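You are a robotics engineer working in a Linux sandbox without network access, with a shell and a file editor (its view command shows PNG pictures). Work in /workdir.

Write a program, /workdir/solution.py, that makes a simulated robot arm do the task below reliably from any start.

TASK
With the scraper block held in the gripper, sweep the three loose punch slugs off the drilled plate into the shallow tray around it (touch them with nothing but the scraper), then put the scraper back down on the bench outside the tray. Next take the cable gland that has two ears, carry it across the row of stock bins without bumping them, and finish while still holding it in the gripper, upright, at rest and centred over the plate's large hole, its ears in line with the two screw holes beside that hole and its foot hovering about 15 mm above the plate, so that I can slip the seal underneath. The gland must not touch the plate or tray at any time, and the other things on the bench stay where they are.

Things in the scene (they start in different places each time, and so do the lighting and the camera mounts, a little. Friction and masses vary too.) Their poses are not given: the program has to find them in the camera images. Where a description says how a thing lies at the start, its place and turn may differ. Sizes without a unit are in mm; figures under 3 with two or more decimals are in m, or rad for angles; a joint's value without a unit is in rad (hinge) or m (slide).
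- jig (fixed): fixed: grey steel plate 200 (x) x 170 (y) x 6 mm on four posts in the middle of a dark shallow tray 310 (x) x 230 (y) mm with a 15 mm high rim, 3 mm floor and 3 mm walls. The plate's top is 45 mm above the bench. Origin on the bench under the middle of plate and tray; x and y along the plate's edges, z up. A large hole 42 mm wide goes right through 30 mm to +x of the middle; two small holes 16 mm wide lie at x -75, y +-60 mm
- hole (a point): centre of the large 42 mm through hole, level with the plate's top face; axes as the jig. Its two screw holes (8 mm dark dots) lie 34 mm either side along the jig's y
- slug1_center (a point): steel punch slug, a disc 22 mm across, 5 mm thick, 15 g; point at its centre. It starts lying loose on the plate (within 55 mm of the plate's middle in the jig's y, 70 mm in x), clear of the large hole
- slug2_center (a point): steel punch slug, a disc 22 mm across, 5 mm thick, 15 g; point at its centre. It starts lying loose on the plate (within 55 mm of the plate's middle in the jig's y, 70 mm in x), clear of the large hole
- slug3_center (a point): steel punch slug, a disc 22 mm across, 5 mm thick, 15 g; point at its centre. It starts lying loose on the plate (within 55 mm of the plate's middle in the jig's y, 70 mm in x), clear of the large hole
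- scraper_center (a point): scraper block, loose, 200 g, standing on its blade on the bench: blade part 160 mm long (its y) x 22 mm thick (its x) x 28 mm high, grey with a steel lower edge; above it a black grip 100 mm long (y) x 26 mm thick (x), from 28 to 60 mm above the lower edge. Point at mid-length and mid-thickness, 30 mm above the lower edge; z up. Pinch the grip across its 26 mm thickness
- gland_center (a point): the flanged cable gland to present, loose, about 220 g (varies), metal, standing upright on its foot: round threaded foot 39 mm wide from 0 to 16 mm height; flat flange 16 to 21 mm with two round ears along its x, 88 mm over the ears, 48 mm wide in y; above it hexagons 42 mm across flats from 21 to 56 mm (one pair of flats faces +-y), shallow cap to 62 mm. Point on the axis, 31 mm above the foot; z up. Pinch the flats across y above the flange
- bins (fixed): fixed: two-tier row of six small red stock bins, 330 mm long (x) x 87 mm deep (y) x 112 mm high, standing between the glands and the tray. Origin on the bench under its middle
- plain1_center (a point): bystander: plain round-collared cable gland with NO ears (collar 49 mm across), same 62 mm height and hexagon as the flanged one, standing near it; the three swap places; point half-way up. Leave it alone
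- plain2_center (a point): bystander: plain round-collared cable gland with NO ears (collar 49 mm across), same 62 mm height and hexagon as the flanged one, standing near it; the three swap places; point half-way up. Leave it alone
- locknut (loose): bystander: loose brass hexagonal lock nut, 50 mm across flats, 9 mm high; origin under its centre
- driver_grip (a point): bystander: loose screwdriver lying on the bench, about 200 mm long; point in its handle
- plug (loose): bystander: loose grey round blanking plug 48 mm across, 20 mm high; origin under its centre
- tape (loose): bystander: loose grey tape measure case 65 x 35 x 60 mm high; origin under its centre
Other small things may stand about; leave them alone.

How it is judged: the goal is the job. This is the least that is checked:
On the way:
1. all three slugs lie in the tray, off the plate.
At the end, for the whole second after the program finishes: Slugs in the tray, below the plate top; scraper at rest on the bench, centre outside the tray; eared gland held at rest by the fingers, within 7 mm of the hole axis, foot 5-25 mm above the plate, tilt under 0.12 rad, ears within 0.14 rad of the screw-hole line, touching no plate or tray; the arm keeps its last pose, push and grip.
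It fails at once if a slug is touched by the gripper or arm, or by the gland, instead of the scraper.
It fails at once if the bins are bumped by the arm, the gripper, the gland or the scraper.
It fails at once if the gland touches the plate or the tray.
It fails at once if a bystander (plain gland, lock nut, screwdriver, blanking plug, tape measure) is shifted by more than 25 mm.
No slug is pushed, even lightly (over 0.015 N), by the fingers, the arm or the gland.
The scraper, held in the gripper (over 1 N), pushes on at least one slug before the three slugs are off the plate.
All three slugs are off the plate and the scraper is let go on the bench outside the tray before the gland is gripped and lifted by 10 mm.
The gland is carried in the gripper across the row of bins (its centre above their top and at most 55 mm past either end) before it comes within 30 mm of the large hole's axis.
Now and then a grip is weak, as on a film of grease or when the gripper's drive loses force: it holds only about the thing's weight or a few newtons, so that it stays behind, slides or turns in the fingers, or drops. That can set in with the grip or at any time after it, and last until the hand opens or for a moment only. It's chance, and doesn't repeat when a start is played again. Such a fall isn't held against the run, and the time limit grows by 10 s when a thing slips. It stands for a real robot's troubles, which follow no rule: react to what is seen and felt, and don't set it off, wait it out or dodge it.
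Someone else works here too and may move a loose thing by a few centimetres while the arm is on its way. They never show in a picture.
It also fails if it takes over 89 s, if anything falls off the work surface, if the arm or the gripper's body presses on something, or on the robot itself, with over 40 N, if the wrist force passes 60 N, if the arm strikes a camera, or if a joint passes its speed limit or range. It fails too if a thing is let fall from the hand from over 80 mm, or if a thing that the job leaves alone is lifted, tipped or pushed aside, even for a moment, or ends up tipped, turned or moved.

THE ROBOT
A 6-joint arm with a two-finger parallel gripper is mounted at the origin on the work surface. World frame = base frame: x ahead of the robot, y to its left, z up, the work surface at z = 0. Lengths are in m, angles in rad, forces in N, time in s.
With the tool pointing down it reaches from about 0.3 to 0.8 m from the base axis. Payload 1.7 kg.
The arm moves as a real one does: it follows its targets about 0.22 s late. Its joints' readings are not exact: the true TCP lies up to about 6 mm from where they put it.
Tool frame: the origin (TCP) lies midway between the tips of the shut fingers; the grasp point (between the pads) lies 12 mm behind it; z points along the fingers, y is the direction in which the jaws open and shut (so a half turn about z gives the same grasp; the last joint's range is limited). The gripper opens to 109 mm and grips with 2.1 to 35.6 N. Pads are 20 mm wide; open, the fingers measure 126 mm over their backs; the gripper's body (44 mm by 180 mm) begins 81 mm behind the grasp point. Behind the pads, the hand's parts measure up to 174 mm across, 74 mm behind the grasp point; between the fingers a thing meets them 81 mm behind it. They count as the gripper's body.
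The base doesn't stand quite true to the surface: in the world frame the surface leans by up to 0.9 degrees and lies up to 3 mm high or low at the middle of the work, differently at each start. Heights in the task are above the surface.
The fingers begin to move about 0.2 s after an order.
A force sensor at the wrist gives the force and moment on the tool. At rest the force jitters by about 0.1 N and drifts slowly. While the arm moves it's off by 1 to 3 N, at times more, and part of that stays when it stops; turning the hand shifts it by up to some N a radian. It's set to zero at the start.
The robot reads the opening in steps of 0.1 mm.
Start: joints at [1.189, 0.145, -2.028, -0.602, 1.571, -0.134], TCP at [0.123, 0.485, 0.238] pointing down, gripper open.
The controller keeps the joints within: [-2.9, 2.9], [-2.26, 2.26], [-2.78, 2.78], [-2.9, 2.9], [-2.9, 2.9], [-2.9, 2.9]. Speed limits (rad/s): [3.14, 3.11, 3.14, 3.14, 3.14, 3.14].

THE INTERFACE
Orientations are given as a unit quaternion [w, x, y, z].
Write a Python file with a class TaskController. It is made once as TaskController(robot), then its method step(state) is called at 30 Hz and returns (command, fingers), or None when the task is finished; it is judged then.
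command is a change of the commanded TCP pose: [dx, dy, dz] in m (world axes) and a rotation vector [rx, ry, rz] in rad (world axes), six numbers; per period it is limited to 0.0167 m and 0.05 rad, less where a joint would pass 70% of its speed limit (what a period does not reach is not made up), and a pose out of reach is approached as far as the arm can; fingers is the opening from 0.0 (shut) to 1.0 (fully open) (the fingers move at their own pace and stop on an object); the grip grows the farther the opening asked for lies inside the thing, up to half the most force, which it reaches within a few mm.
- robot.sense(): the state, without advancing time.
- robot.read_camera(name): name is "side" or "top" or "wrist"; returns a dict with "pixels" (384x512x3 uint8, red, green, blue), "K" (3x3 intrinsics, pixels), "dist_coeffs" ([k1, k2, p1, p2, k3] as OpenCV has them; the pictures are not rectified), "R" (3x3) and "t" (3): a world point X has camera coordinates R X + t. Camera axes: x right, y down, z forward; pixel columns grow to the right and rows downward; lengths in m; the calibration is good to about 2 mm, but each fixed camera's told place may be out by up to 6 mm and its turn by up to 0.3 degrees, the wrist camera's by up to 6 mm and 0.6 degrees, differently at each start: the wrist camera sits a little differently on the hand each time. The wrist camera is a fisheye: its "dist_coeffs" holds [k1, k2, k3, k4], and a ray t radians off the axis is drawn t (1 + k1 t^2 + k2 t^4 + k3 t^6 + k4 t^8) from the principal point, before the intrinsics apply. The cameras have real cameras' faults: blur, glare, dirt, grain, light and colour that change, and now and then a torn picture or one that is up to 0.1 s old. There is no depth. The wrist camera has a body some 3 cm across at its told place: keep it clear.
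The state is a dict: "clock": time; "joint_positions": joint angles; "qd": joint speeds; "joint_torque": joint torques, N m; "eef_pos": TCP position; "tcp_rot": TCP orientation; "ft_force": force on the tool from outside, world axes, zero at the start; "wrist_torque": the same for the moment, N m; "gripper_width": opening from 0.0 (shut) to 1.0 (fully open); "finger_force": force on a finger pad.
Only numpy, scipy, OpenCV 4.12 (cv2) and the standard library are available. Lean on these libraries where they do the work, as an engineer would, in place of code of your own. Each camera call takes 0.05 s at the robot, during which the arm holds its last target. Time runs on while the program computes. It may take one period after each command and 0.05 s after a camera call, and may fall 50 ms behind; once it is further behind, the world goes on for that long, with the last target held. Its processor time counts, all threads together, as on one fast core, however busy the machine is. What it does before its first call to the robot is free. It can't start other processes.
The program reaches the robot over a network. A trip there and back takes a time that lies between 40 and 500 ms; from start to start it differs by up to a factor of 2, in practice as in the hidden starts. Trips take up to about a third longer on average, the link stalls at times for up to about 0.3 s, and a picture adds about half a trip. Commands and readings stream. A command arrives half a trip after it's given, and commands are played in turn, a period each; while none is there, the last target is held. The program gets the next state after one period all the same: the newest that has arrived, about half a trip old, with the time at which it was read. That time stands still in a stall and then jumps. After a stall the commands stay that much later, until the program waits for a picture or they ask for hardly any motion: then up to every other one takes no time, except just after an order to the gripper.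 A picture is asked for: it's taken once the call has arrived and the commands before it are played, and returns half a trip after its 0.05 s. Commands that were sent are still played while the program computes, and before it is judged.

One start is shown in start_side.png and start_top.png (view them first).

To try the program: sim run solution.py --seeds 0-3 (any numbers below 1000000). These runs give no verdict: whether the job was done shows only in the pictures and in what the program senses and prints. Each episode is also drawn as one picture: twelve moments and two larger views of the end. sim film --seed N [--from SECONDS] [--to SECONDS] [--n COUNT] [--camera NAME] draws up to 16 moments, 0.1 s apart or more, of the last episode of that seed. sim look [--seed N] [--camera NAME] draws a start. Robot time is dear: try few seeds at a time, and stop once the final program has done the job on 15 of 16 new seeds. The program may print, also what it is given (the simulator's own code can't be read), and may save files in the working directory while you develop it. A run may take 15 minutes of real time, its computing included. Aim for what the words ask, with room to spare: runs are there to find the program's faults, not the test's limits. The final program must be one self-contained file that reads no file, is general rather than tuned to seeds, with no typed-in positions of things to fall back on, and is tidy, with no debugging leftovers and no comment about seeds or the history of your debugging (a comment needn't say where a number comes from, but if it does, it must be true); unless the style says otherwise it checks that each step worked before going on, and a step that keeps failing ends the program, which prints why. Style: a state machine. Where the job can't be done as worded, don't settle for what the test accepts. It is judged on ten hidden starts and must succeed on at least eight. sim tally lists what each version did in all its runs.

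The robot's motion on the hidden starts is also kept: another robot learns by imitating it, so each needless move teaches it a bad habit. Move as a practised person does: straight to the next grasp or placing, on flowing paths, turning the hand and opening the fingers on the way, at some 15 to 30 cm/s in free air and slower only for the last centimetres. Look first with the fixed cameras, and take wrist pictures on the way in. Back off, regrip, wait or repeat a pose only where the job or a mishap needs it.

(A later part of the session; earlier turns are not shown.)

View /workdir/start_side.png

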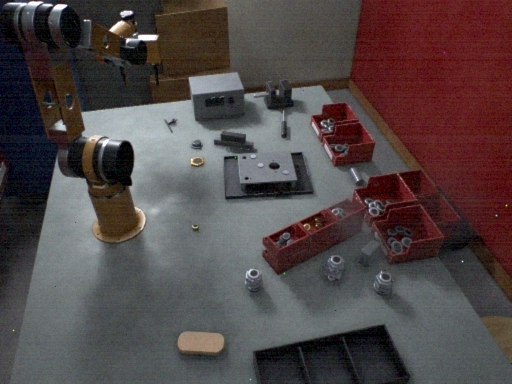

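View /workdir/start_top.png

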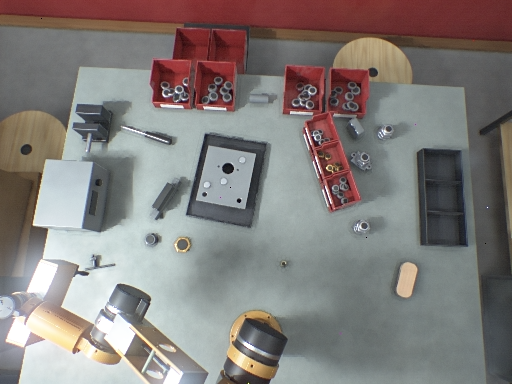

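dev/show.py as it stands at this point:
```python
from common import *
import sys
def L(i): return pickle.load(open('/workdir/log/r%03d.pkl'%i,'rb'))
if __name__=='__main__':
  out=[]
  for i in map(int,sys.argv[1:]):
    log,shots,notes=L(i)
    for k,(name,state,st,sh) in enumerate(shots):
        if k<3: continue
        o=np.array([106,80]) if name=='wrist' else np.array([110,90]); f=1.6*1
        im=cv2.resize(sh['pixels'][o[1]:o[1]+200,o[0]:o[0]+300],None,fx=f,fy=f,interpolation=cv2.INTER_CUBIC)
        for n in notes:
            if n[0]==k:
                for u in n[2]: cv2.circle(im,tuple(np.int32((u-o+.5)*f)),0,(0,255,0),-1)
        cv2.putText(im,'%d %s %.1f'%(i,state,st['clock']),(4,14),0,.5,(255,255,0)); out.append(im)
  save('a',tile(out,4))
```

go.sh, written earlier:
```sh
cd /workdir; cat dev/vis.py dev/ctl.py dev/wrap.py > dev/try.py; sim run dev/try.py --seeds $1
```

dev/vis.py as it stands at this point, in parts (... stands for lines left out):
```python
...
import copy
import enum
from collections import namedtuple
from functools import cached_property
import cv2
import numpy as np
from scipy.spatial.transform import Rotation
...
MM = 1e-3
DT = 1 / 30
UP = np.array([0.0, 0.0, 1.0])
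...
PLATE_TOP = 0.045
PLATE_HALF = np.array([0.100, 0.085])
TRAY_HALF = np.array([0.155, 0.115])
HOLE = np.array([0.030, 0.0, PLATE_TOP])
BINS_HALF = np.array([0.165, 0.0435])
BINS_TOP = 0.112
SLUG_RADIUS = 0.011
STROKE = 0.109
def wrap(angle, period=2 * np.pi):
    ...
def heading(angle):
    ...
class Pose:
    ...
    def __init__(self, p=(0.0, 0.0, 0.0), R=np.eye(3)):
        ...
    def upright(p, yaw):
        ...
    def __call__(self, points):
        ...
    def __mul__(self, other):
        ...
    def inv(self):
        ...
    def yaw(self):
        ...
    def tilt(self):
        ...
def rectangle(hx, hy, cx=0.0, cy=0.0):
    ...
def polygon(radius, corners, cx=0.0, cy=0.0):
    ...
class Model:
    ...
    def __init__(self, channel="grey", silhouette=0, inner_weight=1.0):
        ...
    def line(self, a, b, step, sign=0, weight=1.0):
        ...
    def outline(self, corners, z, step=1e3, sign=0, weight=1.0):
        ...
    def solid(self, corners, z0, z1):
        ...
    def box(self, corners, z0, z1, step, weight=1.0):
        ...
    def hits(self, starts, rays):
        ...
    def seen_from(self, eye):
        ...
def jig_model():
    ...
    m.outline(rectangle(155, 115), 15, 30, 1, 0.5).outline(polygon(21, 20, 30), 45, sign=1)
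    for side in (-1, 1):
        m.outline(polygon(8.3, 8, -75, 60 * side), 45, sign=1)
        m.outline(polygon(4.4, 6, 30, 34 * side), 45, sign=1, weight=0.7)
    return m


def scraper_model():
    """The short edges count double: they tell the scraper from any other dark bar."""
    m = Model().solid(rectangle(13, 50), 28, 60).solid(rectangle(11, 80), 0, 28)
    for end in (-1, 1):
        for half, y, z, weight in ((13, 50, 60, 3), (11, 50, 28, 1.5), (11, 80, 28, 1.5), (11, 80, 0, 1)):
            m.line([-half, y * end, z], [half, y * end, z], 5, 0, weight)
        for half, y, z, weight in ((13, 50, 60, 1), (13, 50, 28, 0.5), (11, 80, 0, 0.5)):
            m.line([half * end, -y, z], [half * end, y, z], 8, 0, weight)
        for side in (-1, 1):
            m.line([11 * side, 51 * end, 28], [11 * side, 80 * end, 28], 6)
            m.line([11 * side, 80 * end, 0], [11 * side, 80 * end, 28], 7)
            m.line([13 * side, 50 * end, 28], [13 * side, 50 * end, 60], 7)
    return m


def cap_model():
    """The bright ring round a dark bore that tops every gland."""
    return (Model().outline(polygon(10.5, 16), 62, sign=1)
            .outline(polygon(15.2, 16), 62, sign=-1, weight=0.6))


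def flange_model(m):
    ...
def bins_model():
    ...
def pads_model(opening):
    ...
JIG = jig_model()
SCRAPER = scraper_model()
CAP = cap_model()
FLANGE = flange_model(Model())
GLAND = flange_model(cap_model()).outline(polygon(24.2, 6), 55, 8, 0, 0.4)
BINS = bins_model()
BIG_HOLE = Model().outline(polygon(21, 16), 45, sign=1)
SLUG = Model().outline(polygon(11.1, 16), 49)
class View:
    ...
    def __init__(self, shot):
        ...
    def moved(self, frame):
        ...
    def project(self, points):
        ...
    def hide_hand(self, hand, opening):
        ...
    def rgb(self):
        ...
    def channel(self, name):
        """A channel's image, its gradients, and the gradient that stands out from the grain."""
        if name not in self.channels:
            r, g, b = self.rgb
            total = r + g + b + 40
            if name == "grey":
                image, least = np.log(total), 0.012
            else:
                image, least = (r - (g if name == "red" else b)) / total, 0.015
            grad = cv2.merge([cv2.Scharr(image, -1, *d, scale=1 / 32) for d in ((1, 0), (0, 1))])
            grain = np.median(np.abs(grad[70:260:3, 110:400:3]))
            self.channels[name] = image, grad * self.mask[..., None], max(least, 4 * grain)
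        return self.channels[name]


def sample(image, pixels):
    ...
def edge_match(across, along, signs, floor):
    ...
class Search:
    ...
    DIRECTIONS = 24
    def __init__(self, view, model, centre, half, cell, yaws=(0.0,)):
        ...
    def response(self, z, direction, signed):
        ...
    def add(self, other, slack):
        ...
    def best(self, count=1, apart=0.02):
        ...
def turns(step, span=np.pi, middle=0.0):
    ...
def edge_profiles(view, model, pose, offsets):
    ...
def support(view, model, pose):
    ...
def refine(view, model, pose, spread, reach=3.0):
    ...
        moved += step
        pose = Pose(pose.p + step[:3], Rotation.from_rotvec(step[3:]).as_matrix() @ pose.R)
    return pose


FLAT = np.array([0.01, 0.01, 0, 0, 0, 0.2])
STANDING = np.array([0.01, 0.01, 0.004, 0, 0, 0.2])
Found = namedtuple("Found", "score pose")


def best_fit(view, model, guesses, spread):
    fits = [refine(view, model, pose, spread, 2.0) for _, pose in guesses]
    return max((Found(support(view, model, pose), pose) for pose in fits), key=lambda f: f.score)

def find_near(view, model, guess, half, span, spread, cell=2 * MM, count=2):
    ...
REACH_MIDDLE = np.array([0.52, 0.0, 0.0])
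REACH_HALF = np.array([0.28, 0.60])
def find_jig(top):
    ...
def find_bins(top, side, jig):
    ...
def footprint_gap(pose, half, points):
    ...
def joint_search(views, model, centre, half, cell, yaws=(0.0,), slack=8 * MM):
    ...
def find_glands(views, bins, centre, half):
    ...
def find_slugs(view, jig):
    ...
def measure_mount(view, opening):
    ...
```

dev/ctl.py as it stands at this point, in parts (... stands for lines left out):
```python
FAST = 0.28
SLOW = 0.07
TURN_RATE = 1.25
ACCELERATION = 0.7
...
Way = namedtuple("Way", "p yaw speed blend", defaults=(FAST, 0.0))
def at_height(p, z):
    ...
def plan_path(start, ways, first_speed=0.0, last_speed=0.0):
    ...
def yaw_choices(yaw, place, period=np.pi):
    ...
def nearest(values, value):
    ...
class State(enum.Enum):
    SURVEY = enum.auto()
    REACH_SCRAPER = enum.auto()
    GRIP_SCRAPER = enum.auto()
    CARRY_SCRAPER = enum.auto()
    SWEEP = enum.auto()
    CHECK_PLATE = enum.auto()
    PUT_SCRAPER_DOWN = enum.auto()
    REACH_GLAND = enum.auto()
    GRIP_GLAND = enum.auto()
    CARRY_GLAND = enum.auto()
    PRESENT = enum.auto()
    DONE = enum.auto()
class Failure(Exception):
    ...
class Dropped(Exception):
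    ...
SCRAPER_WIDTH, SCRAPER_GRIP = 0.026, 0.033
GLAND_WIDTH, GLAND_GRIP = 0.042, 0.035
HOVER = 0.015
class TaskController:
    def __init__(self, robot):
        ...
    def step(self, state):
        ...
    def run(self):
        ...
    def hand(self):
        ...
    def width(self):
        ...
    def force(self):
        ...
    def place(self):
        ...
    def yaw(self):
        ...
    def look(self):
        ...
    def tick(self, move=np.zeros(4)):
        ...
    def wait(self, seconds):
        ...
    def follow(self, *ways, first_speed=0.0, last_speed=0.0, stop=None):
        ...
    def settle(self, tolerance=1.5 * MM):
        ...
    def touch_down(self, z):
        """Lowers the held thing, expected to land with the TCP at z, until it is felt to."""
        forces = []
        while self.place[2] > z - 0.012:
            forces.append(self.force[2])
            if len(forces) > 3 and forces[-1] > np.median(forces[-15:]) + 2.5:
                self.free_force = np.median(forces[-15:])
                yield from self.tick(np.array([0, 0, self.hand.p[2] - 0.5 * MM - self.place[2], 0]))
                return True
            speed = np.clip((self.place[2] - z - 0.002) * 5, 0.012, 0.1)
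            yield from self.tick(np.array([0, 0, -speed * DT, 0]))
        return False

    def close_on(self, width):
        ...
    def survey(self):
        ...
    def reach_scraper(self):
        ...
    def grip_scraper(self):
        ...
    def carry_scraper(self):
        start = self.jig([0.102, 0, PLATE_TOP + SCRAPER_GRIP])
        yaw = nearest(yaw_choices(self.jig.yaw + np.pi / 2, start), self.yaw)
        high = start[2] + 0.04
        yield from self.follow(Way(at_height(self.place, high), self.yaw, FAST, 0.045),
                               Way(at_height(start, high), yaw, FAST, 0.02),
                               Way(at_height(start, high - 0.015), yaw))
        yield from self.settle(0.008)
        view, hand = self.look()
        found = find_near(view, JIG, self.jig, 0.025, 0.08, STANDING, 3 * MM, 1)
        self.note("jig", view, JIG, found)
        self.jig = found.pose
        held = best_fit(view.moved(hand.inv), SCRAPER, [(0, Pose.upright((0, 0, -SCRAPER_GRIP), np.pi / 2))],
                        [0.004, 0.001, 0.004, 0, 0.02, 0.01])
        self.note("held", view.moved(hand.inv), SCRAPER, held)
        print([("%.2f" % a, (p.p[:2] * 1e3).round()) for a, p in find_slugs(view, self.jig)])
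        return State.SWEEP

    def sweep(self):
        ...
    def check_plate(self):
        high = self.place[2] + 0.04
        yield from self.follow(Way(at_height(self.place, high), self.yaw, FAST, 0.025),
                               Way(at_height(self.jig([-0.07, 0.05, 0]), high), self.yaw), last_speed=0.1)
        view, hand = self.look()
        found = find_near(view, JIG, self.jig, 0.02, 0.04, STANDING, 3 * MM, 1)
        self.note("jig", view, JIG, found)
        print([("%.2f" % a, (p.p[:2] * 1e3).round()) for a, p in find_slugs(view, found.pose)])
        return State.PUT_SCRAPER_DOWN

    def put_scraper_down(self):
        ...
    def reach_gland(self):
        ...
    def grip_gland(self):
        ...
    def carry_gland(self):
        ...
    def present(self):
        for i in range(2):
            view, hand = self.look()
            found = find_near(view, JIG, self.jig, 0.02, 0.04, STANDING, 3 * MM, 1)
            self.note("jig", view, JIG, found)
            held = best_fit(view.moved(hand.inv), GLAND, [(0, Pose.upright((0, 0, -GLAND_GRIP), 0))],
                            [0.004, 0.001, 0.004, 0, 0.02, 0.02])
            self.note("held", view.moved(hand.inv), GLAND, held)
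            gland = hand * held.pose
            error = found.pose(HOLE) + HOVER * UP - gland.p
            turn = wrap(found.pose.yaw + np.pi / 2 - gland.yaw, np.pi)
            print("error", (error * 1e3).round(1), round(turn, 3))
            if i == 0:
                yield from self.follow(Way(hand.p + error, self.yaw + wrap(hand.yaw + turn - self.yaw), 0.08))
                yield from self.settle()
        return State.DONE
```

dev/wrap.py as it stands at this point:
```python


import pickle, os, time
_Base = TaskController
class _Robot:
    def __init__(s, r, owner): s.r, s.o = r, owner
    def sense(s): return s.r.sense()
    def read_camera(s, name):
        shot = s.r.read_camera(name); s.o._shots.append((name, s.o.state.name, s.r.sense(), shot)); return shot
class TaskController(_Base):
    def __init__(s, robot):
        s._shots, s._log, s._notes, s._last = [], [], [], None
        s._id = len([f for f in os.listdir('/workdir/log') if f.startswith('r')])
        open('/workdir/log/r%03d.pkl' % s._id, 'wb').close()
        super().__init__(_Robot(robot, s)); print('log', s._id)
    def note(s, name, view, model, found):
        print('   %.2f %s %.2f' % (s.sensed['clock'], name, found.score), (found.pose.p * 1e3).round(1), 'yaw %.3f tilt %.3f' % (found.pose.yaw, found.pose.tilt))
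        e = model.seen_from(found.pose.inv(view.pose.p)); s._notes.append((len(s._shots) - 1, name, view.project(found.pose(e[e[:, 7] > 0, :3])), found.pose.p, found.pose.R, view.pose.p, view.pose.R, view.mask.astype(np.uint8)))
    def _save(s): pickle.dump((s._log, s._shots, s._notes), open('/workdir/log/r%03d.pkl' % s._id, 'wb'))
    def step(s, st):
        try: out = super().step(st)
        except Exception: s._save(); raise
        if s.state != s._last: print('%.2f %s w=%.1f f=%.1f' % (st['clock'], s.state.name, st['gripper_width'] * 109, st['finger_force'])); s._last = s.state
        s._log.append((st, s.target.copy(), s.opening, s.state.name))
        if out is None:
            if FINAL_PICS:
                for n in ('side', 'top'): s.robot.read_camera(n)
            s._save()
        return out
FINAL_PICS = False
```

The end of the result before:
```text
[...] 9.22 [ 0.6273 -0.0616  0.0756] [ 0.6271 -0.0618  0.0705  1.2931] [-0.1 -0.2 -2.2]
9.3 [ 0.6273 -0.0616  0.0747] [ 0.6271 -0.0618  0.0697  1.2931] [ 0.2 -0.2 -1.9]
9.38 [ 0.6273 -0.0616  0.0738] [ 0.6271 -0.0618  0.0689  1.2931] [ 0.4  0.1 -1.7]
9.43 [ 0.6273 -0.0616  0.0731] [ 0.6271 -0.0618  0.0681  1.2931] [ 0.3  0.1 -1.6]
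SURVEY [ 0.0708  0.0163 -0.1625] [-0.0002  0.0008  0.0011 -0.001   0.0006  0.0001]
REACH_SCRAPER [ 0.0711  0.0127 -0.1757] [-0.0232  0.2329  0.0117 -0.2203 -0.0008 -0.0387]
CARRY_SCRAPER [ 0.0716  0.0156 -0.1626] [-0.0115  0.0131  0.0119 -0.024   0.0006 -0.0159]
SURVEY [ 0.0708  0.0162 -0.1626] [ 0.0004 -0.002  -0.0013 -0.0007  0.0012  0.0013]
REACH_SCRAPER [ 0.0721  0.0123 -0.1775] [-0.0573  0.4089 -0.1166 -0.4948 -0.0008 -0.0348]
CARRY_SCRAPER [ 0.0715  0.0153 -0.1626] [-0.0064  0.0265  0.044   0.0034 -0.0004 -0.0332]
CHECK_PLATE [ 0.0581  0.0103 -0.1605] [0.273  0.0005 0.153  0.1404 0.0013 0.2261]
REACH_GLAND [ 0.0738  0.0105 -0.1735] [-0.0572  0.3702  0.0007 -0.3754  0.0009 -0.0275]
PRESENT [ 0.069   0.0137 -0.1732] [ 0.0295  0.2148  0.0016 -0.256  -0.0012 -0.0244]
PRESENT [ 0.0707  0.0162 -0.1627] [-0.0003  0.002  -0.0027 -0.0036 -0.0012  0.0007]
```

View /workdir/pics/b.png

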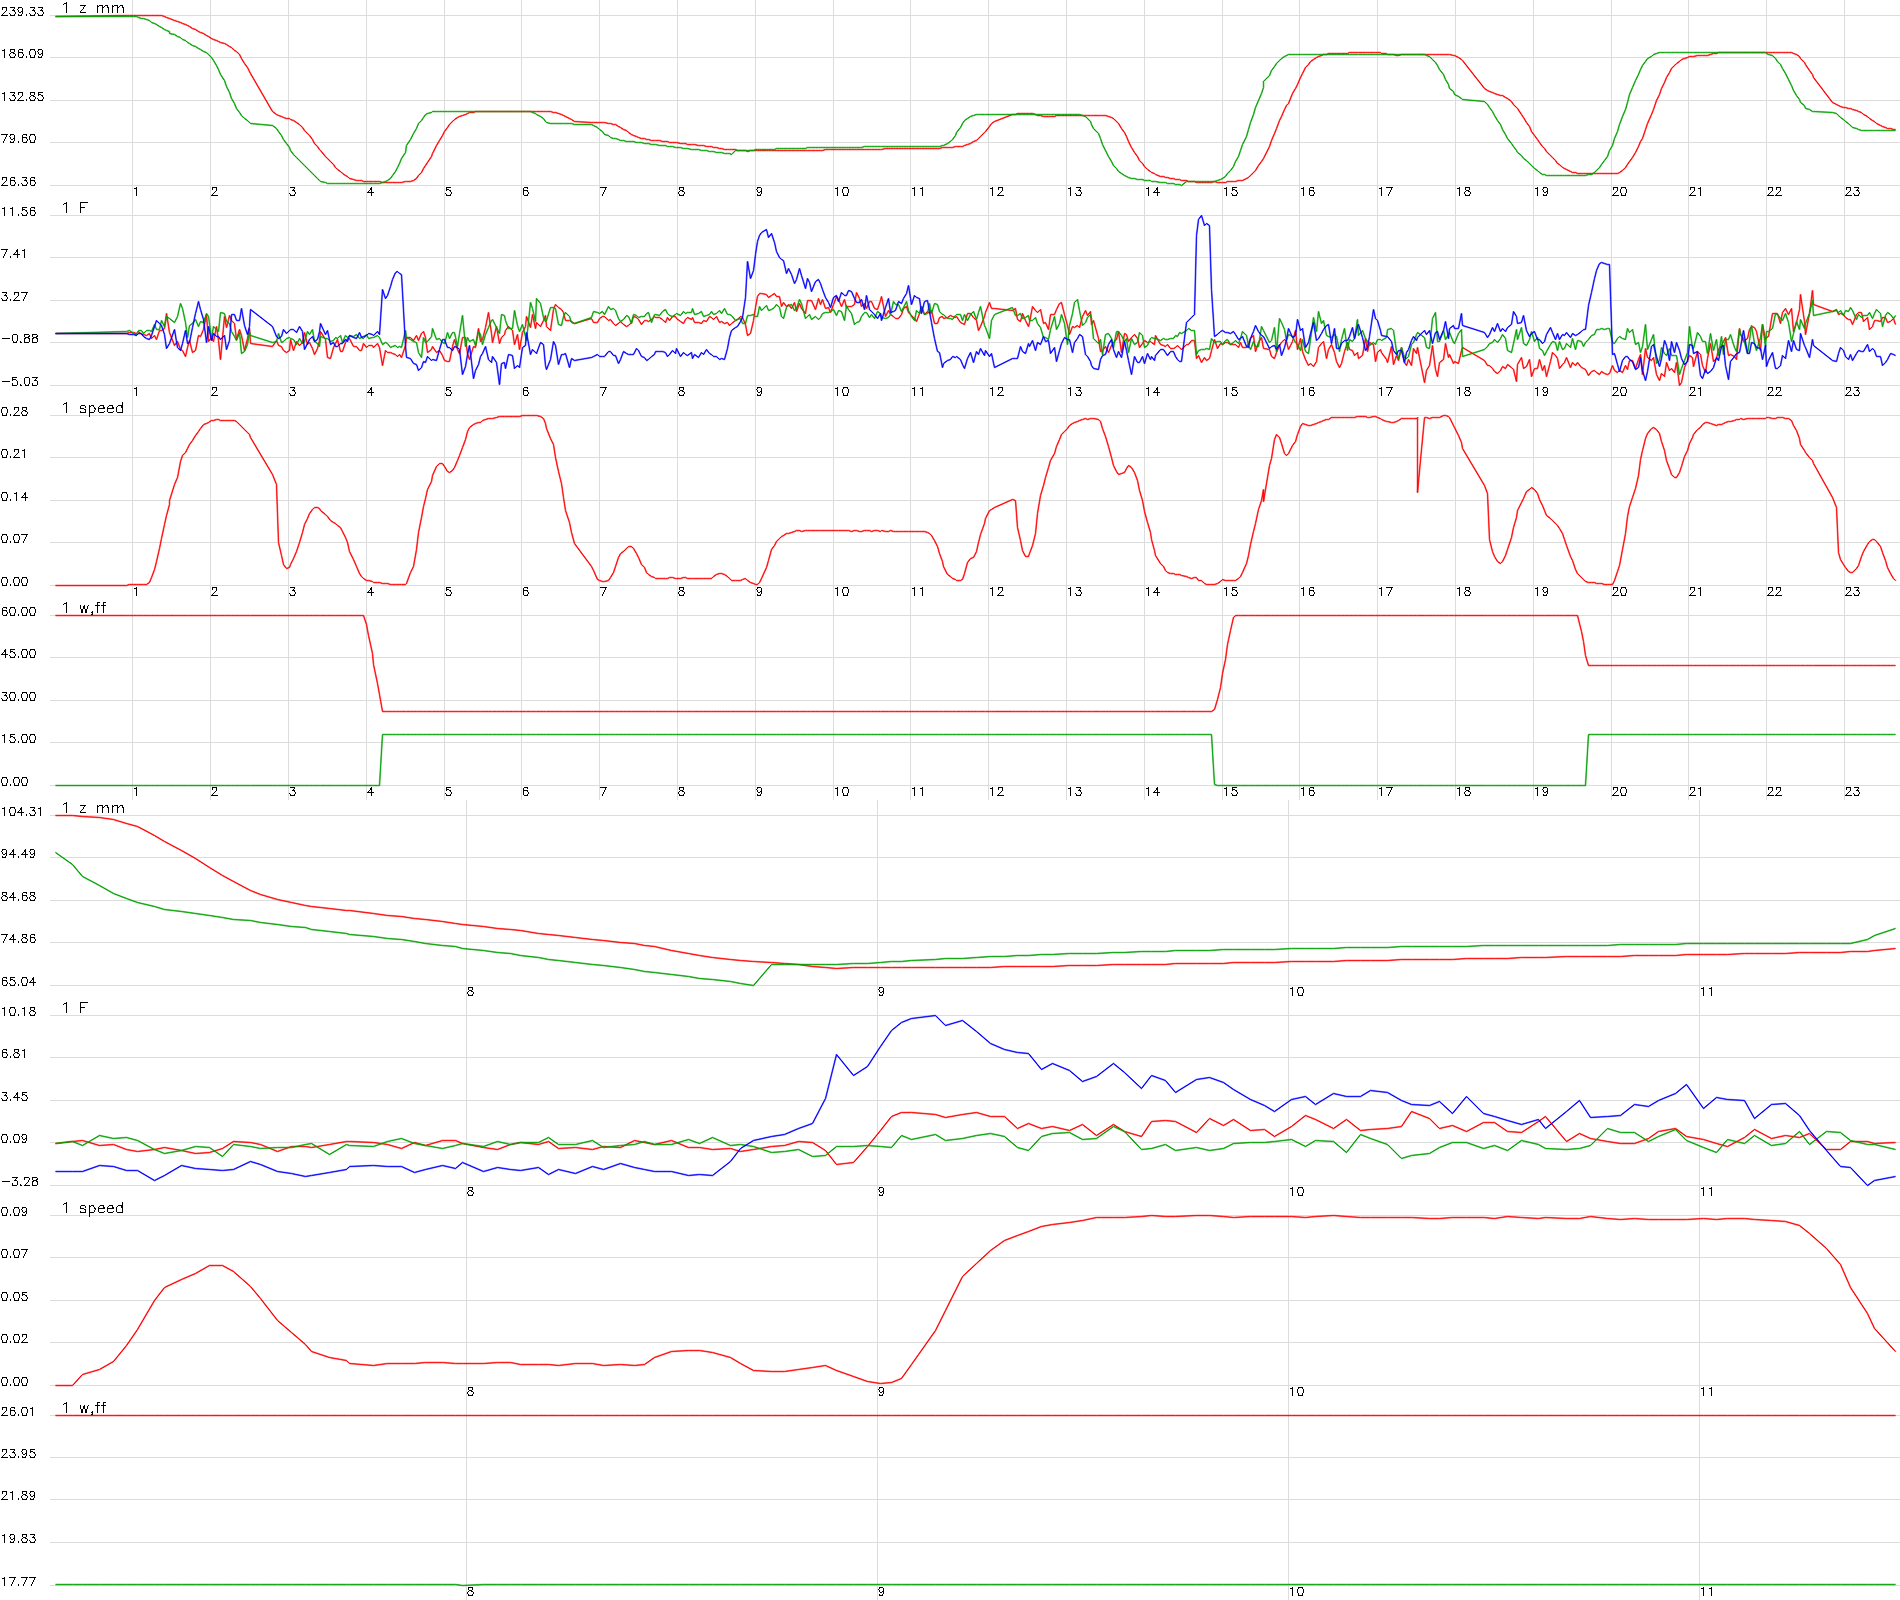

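```bash
cd /workdir/dev; cat > refit.py <<'E'
from show import *
import vis
from vis import *
np.set_printoptions(precision=1,suppress=True,linewidth=200)
def views(i):
    log,shots,notes=L(i)
    for n in notes:
        v=View(shots[n[0]][3]); v.pose=Pose(n[5],n[6]); v.mask=n[7].astype(np.float32)
        st=shots[n[0]][1]
        M={'scraper':SCRAPER,'jig':JIG,'gland':GLAND,'held':GLAND if 'GLAND' in st or 'PRES' in st else SCRAPER}[n[1]]
        yield st,n[1],v,M,Pose(n[3],n[4])
if __name__=='__main__':
  for i in map(int,sys.argv[1:]):
    for st,n,v,M,p in views(i):
        q=Pose.upright(p.p,p.yaw)
        for _ in range(3): q=refine(v,M,q,[.01,.01,.01,0,0,.05],1.5)
        print(i,st,n,p.p*1e3,q.p*1e3,'%.2f %.2f'%(support(v,M,p),support(v,M,q)))
E
python3 refit.py 0 1; python3 - <<'E'
s=open('vis.py').read()
s=s.replace('image, least = np.log(total), 0.012','image, least = total / np.median(total[70:260:3, 110:400:3]), 0.01')
open('vis.py','w').write(s)
E
echo; python3 refit.py 0 1; python3 - <<'E'
from refit import *
out=[]
for st,n,v,M,p in list(views(0))+list(views(1)):
    if M is SCRAPER:
        o=np.array([195,135]); f=8
        im=cv2.resize((255*(v.pixels[135:255,195:275]/v.pixels[135:255,195:275].max())**.8).astype(np.uint8),None,fx=f,fy=f,interpolation=cv2.INTER_CUBIC)
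        q=Pose.upright(p.p,p.yaw)
        for _ in range(3): q=refine(v,M,q,[.01,.01,.01,0,0,.05],1.5)
        for u in v.project(q(M.seen_from(q.inv(v.pose.p))[:,:3])): cv2.circle(im,tuple(np.int32((u-o+.5)*f)),1,(0,255,0),-1)
        out.append(im)
save('a',np.hstack(out))
E
```

View /workdir/pics/a.png

```text
0 REACH_SCRAPER scraper [589.8 363.5  -4.9] [589.8 363.3  -5.8] 0.56 0.53
0 CARRY_SCRAPER jig [529.  -33.9   2.5] [529.1 -33.9   2.6] 0.85 0.85
0 CARRY_SCRAPER held [  3.   -0.5 -32.7] [ -0.1   2.8 -44.8] 0.73 0.62
1 REACH_SCRAPER scraper [337.6 286.1  -4.3] [337.4 286.   -5.3] 0.52 0.52
1 CARRY_SCRAPER jig [582.1  35.6  -1. ] [581.7  35.4  -1.7] 0.71 0.72
1 CARRY_SCRAPER held [  0.3  -0.1 -32.8] [ -0.7   0.1 -28.6] 0.78 0.79
1 CHECK_PLATE jig [582.3  35.2  -7.3] [582.5  35.2  -7.6] 0.61 0.61
1 REACH_GLAND gland [ 336.3 -347.4    3.3] [ 336.5 -347.2    3.9] 0.68 0.68
1 PRESENT jig [580.7  34.9  -0.4] [580.8  34.9  -0.4] 0.71 0.71
1 PRESENT held [ -0.2  -0.5 -35.2] [  0.2  -0.6 -35.2] 0.75 0.74
1 PRESENT jig [581.2  34.7  -2.8] [581.2  34.7  -2.8] 0.71 0.71
1 PRESENT held [ -1.8  -0.3 -37. ] [ -1.5  -0.2 -38.1] 0.78 0.79

0 REACH_SCRAPER scraper [589.8 363.5  -4.9] [589.6 363.5  -5. ] 0.52 0.50
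0 CARRY_SCRAPER jig [529.  -33.9   2.5] [529.3 -34.    2.4] 0.83 0.84
0 CARRY_SCRAPER held [  3.   -0.5 -32.7] [  0.    3.  -44.2] 0.68 0.58
1 REACH_SCRAPER scraper [337.6 286.1  -4.3] [337.8 286.   -4.3] 0.47 0.47
1 CARRY_SCRAPER jig [582.1  35.6  -1. ] [581.3  35.3  -3.2] 0.68 0.73
1 CARRY_SCRAPER held [  0.3  -0.1 -32.8] [ -0.7   0.6 -29.5] 0.76 0.76
1 CHECK_PLATE jig [582.3  35.2  -7.3] [582.2  34.4  -7.3] 0.60 0.61
1 REACH_GLAND gland [ 336.3 -347.4    3.3] [ 336.3 -347.4    3.2] 0.68 0.68
1 PRESENT jig [580.7  34.9  -0.4] [580.9  34.9  -1.8] 0.70 0.72
1 PRESENT held [ -0.2  -0.5 -35.2] [ -0.2  -0.6 -35.7] 0.73 0.72
1 PRESENT jig [581.2  34.7  -2.8] [581.2  34.7  -3.3] 0.70 0.70
1 PRESENT held [ -1.8  -0.3 -37. ] [ -1.5  -0.2 -37.9] 0.76 0.76
```

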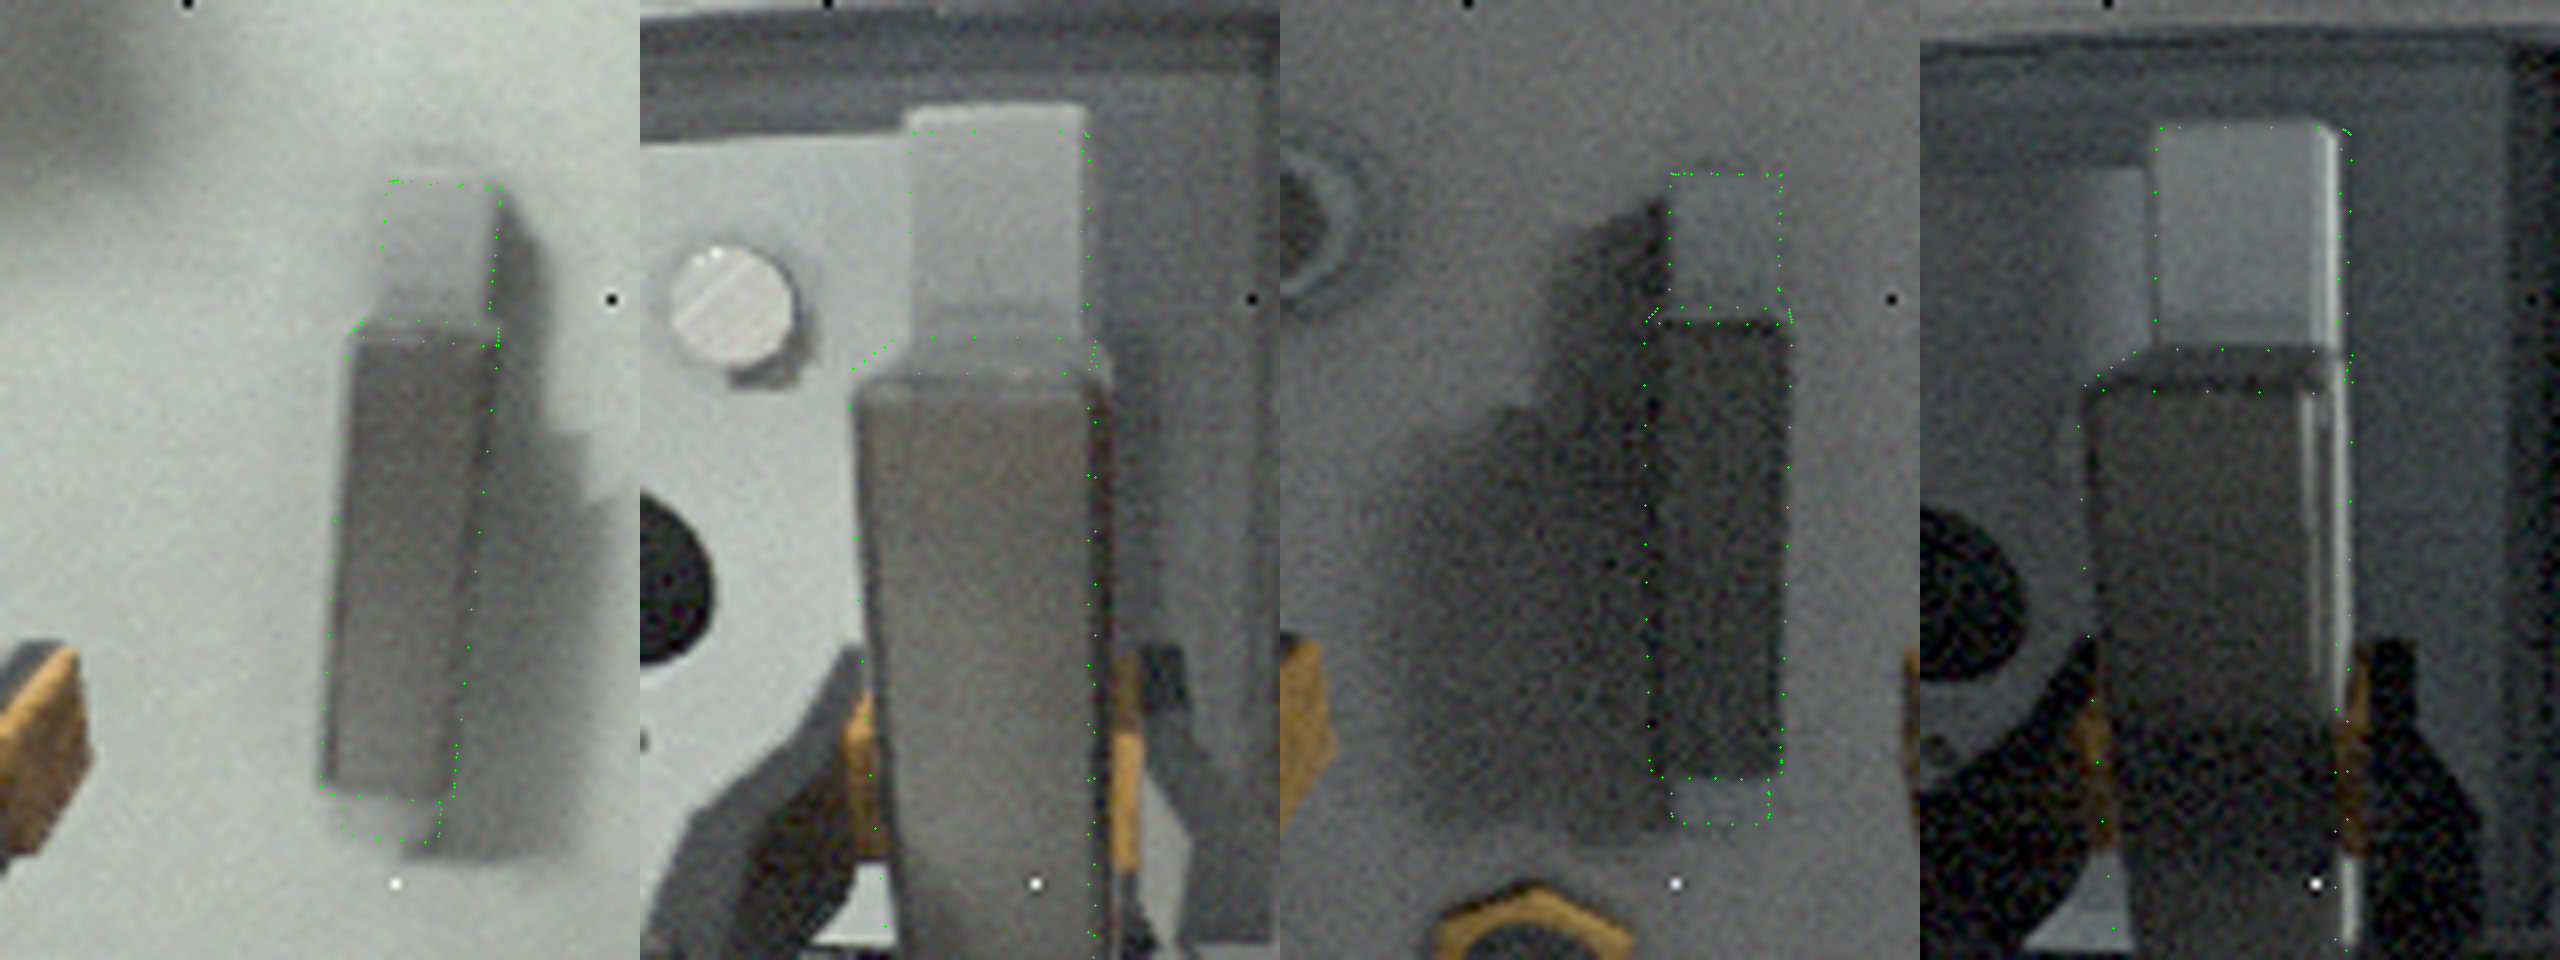

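```bash
cd /workdir/dev; python3 - <<'E'
s=open('vis.py').read()
a=s.index('def scraper_model'); b=s.index('def cap_model')
s=s[:a]+'''def scraper_model():
    """Drawn just inside its bevels. The short edges count most: they tell it from other bars."""
    grip, blade = (12.3, 49.2), (10.4, 79.3)
    m = Model().solid(rectangle(*grip), 28, 59.4).solid(rectangle(*blade), 0, 28)
    for end in (-1, 1):
        for (x, y), z, weight in ((grip, 59.4, 3), (grip, 28, 1.5), (blade, 28, 1.5), (blade, 0, 1)):
            m.line([-x, y * end, z], [x, y * end, z], 5, 0, weight)
        for (x, y), z, weight in ((grip, 59.4, 1), (grip, 28, 0.5), (blade, 0, 0.5)):
            m.line([x * end, -y, z], [x * end, y, z], 8, 0, weight)
        for side in (-1, 1):
            (gx, gy), (bx, by) = np.multiply([grip, blade], [side, end])
            m.line([bx, gy, 28], [bx, by, 28], 6)
            m.line([bx, by, 0], [bx, by, 28], 7).line([gx, gy, 28], [gx, gy, 59.4], 7)
    return m


'''+s[b:]
s=s.replace("Found = namedtuple","LEANING = np.array([0.01, 0.01, 0.006, 0.01, 0.01, 0.2])\nFound = namedtuple")
open('vis.py','w').write(s)
s=open('ctl.py').read()
s=s.replace("0.08, STANDING","0.08, LEANING").replace("0.04, STANDING","0.04, LEANING").replace("while self.place[2] > z - 0.012","while self.hand.p[2] > z - 0.012").replace("0.012, 0.1)","0.015, 0.1)")
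open('ctl.py','w').write(s)
E
sed -i 's/^FINAL_PICS = False/FINAL_PICS = True/' wrap.py; sh go.sh 2-9 | grep -v "^    \[" 
```

```text
seed 2: ran (24.18 s, 0.34 s of it while the program computed)
  peaks (forces smoothed over 0.04 s; joint_speed as a share of its limit): {'wrist_N': 9.47, 'joint_speed': 0.35}; upsets: ['scraper was moved 19 mm at 2.4 s']
  printed:
    log 2
    0.00 SURVEY w=109.0 f=0.0
    0.89 REACH_SCRAPER w=109.0 f=0.0
       2.84 scraper 0.49 [463.  393.5  -7.1] yaw -0.985 tilt 0.000
    2.69 GRIP_SCRAPER w=75.1 f=0.0
    4.28 CARRY_SCRAPER w=26.0 f=18.6
       7.31 jig 0.85 [532.9 -19.8  -4. ] yaw -0.237 tilt 0.015
       7.31 held 0.69 [  0.4  -0.4 -24.9] yaw 1.562 tilt 0.001
    7.15 SWEEP w=26.0 f=17.7
    touch -4.921832349388033
    11.54 CHECK_PLATE w=26.0 f=17.8
       12.39 jig 0.76 [532.8 -21.2  -3.5] yaw -0.234 tilt 0.005
    12.22 PUT_SCRAPER_DOWN w=26.0 f=17.8
    touch 1.9574843237039756
    15.25 REACH_GLAND w=33.4 f=0.0
       19.18 gland 0.86 [ 391.  -349.5   -3. ] yaw 0.927 tilt 0.000
    18.89 GRIP_GLAND w=64.0 f=0.0
    20.55 CARRY_GLAND w=41.9 f=17.8
    dropped State.CARRY_GLAND
seed 3: ran (25.82 s, 0.39 s of it while the program computed)
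  peaks (forces smoothed over 0.04 s; joint_speed as a share of its limit): {'wrist_N': 11.65, 'joint_speed': 0.28}; upsets: ['scraper was moved 25 mm at 2.2 s']
  printed:
    log 5
    0.00 SURVEY w=109.0 f=0.0
    0.80 REACH_SCRAPER w=109.0 f=0.0
       3.17 scraper 0.54 [517.4 290.8  -3.4] yaw 0.350 tilt 0.000
       3.76 scraper 0.52 [517.9 290.6  -4.6] yaw 0.367 tilt 0.000
    3.62 GRIP_SCRAPER w=75.1 f=0.0
    5.12 CARRY_SCRAPER w=26.0 f=17.7
       7.59 jig 0.84 [575.1 -26.5  -4.7] yaw 0.034 tilt 0.007
       7.59 held 0.49 [ -1.7   0.  -31.6] yaw 1.566 tilt 0.002
    7.43 SWEEP w=26.0 f=17.8
    touch 2.2251874434863623
    11.29 CHECK_PLATE w=26.0 f=17.8
       12.11 jig 0.74 [575.3 -25.8  -5.3] yaw 0.040 tilt 0.007
    11.96 PUT_SCRAPER_DOWN w=26.0 f=17.8
    touch 1.3303603674473425
    14.81 REACH_GLAND w=31.3 f=0.0
       18.73 gland 0.70 [ 502.2 -441.9   -7.8] yaw -1.028 tilt 0.000
    18.41 GRIP_GLAND w=64.0 f=0.0
    20.09 CARRY_GLAND w=42.0 f=17.8
       23.01 jig 0.70 [577.3 -24.5  -4.4] yaw 0.038 tilt 0.021
       23.01 held 0.90 [  2.8  -0.4 -34.5] yaw 0.015 tilt 0.005
    error [  3.2   8.  -51.8] -0.023
    22.86 PRESENT w=42.0 f=17.7
       24.21 jig 0.73 [577.  -25.4  -5. ] yaw 0.037 tilt 0.013
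       24.21 held 0.82 [  1.4  -0.2 -35.5] yaw 0.007 tilt 0.009
    error [-0.6 -2.4 -0.9] 0.007
    24.07 DONE w=42.0 f=17.7
seed 4: ran (8.53 s, 0.37 s of it while the program computed)
  peaks (forces smoothed over 0.04 s; joint_speed as a share of its limit): {'wrist_N': 2.22, 'joint_speed': 0.33}
  printed:
    log 3
    0.00 SURVEY w=109.0 f=0.0
    0.76 REACH_SCRAPER w=109.0 f=0.0
       3.37 scraper 0.64 [596.7 297.7  -2.3] yaw 0.797 tilt 0.000
    3.17 GRIP_SCRAPER w=75.1 f=0.0
    4.90 CARRY_SCRAPER w=26.0 f=17.7
    dropped State.CARRY_SCRAPER
seed 5: ran (25.15 s, 0.38 s of it while the program computed)
  peaks (forces smoothed over 0.04 s; joint_speed as a share of its limit): {'wrist_N': 9.33, 'joint_speed': 0.39}
  printed:
    log 4
    0.00 SURVEY w=109.0 f=0.0
    1.02 REACH_SCRAPER w=109.0 f=0.0
       2.83 scraper 0.50 [407.9 425.3   2.5] yaw -0.686 tilt 0.000
    2.64 GRIP_SCRAPER w=75.1 f=0.0
    4.19 CARRY_SCRAPER w=26.0 f=17.7
       6.58 jig 0.83 [549.3 207.4  -1.2] yaw -0.130 tilt 0.019
       6.58 held 0.57 [  0.6  -0.6 -30.6] yaw 1.574 tilt 0.013
    6.42 SWEEP w=26.0 f=17.7
    touch 3.657782771787896
    10.24 CHECK_PLATE w=26.0 f=17.8
       11.07 jig 0.72 [550.1 205.8  -3.1] yaw -0.128 tilt 0.011
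    10.92 PUT_SCRAPER_DOWN w=26.0 f=17.8
    touch 1.6227230404839144
    13.38 REACH_GLAND w=30.3 f=0.0
       17.56 gland 0.69 [ 555.1 -404.5   -3.5] yaw -1.332 tilt 0.000
    17.31 GRIP_GLAND w=64.0 f=0.0
    18.93 CARRY_GLAND w=41.9 f=17.8
       22.44 jig 0.70 [549.6 207.5  -0.9] yaw -0.130 tilt 0.014
       22.44 held 0.85 [  0.2  -0.3 -39.7] yaw 0.000 tilt 0.026
    error [  0.5   4.7 -47.3] -0.01
    22.30 PRESENT w=41.9 f=17.8
       23.56 jig 0.61 [549.6 207.2  -1.5] yaw -0.129 tilt 0.013
       23.56 held 0.75 [ -0.1  -0.2 -40.1] yaw -0.000 tilt 0.028
    error [-0.4 -0.9 -1.4] 0.002
    23.41 DONE w=41.9 f=17.8
seed 6: ran (8.41 s, 0.34 s of it while the program computed)
  peaks (forces smoothed over 0.04 s; joint_speed as a share of its limit): {'wrist_N': 3.33, 'joint_speed': 0.17}
  printed:
    log 6
    0.00 SURVEY w=109.0 f=0.0
    0.81 REACH_SCRAPER w=109.0 f=0.0
       3.28 scraper 0.37 [506.7 303.8   3.3] yaw -0.574 tilt 0.000
    2.91 GRIP_SCRAPER w=75.1 f=0.0
    4.68 CARRY_SCRAPER w=26.1 f=17.6
    dropped State.CARRY_SCRAPER
seed 7: ran (25.37 s, 0.38 s of it while the program computed)
  peaks (forces smoothed over 0.04 s; joint_speed as a share of its limit): {'wrist_N': 14.52, 'joint_speed': 0.49}
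  printed:
    log 7
    0.00 SURVEY w=109.0 f=0.0
    0.87 REACH_SCRAPER w=109.0 f=0.0
       3.56 scraper 0.57 [602.  354.4   5.4] yaw -1.430 tilt 0.000
    3.25 GRIP_SCRAPER w=75.1 f=0.0
    4.93 CARRY_SCRAPER w=26.0 f=17.7
       7.28 jig 0.84 [540.3  68.9  -0.7] yaw -0.160 tilt 0.011
       7.28 held 0.54 [ -3.    0.2 -36.8] yaw 1.572 tilt 0.002
    7.09 SWEEP w=26.0 f=17.7
    touch 5.014079254173104
    10.78 CHECK_PLATE w=26.0 f=17.8
       11.86 jig 0.75 [539.8  67.8  -0.9] yaw -0.161 tilt 0.003
    11.37 PUT_SCRAPER_DOWN w=26.0 f=17.8
    touch 1.665483375510951
    14.62 REACH_GLAND w=32.3 f=0.0
       18.38 gland 0.71 [ 550.  -375.7   -0.6] yaw 1.308 tilt 0.000
    18.14 GRIP_GLAND w=64.0 f=0.0
    19.75 CARRY_GLAND w=42.0 f=17.7
       22.77 jig 0.77 [540.6  68.2  -0. ] yaw -0.158 tilt 0.004
       22.77 held 0.74 [ -1.3  -0.5 -39.6] yaw 0.015 tilt 0.006
    error [  0.7   5.2 -44.1] -0.013
    22.52 PRESENT w=42.0 f=17.7
       23.69 jig 0.72 [5.405e+02 6.810e+01 1.000e-01] yaw -0.159 tilt 0.006
       23.69 held 0.81 [ -1.5  -0.2 -41. ] yaw 0.020 tilt 0.001
    error [ 0.  -0.1  0.2] -0.006
    23.51 DONE w=42.0 f=17.7
seed 8: ran (25.68 s, 0.37 s of it while the program computed)
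  peaks (forces smoothed over 0.04 s; joint_speed as a share of its limit): {'wrist_N': 21.42, 'joint_speed': 0.48}; upsets: ['scraper was moved 16 mm at 2.1 s']
  printed:
    log 8
    0.00 SURVEY w=109.0 f=0.0
    0.78 REACH_SCRAPER w=109.0 f=0.0
       2.61 scraper 0.58 [366.2 437.5  -5.1] yaw 0.729 tilt 0.000
    2.20 GRIP_SCRAPER w=75.1 f=0.0
    4.02 CARRY_SCRAPER w=26.0 f=17.7
       6.39 jig 0.85 [458.7 147.1  -3.9] yaw 0.152 tilt 0.015
       6.39 held 0.56 [ -1.8  -0.8 -28.6] yaw 1.574 tilt 0.005
    6.25 SWEEP w=26.0 f=17.7
    touch 0.4107454257370885
    10.12 CHECK_PLATE w=26.0 f=17.8
       10.93 jig 0.76 [458.9 147.8  -3.4] yaw 0.162 tilt 0.011
    10.79 PUT_SCRAPER_DOWN w=26.0 f=17.8
    touch 0.9263115494647853
    13.93 REACH_GLAND w=31.3 f=0.0
       18.32 gland 0.84 [ 494.2 -408.    -0.6] yaw 0.146 tilt 0.000
    17.97 GRIP_GLAND w=64.0 f=0.0
    19.65 CARRY_GLAND w=42.0 f=17.8
       23.18 jig 0.74 [457.4 147.9  -2.1] yaw 0.154 tilt 0.018
       23.18 held 0.89 [  0.4  -0.7 -35.5] yaw 0.001 tilt 0.005
    error [  0.3   5.8 -48. ] -0.017
    22.85 PRESENT w=42.0 f=17.8
       24.09 jig 0.74 [457.7 147.1  -2.8] yaw 0.154 tilt 0.018
       24.09 held 0.84 [ -0.5  -0.5 -36.5] yaw 0.001 tilt 0.013
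    error [ 0.  -1.5 -1.2] -0.0
    23.95 DONE w=42.0 f=17.8
seed 9: ran (23.67 s, 0.34 s of it while the program computed)
  peaks (forces smoothed over 0.04 s; joint_speed as a share of its limit): {'wrist_N': 14.25, 'joint_speed': 0.28}; upsets: ['scraper was moved 22 mm at 2.6 s']
  printed:
    log 9
    0.00 SURVEY w=109.0 f=0.0
    0.78 REACH_SCRAPER w=109.0 f=0.0
       2.91 scraper 0.45 [478.8 331.3   1.4] yaw -0.109 tilt 0.000
    2.75 GRIP_SCRAPER w=75.1 f=0.0
    4.28 CARRY_SCRAPER w=26.1 f=18.5
       6.34 jig 0.86 [508.3 105.7  -4.8] yaw 0.145 tilt 0.023
       6.34 held 0.49 [  1.4   0.2 -37.1] yaw 1.571 tilt 0.015
    6.18 SWEEP w=26.0 f=17.7
    touch 9.017439005572129
    9.68 CHECK_PLATE w=26.0 f=17.8
       10.51 jig 0.75 [507.2 104.7  -2.8] yaw 0.154 tilt 0.019
    10.34 PUT_SCRAPER_DOWN w=26.0 f=17.8
    touch 1.3236502212797332
    13.00 REACH_GLAND w=30.3 f=0.0
       16.52 gland 0.71 [ 4.264e+02 -3.181e+02 -2.000e-01] yaw 0.681 tilt 0.000
    16.26 GRIP_GLAND w=64.0 f=0.0
    17.92 CARRY_GLAND w=42.0 f=17.8
       21.02 jig 0.73 [508.6 105.2  -4. ] yaw 0.145 tilt 0.015
       21.02 held 0.77 [ -1.5  -0.4 -33.1] yaw 0.009 tilt 0.017
    error [  0.    8.2 -51.8] 0.011
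    20.71 PRESENT w=42.0 f=17.8
       22.04 jig 0.67 [508.6 104.3  -3.9] yaw 0.144 tilt 0.015
       22.04 held 0.75 [ -1.4  -0.4 -33.4] yaw 0.008 tilt 0.013
    error [-0.2 -1.2 -0.9] -0.002
    21.86 DONE w=42.0 f=17.8
seed 2 drawn, picture: /workdir/pics/film_35_2.png
seed 3 drawn, picture: /workdir/pics/film_35_3.png
seed 4 drawn, picture: /workdir/pics/film_35_4.png
seed 5 drawn, picture: /workdir/pics/film_35_5.png
seed 6 drawn, picture: /workdir/pics/film_35_6.png
seed 7 drawn, picture: /workdir/pics/film_35_7.png
seed 8 drawn, picture: /workdir/pics/film_35_8.png
seed 9 drawn, picture: /workdir/pics/film_35_9.png
8 run
```

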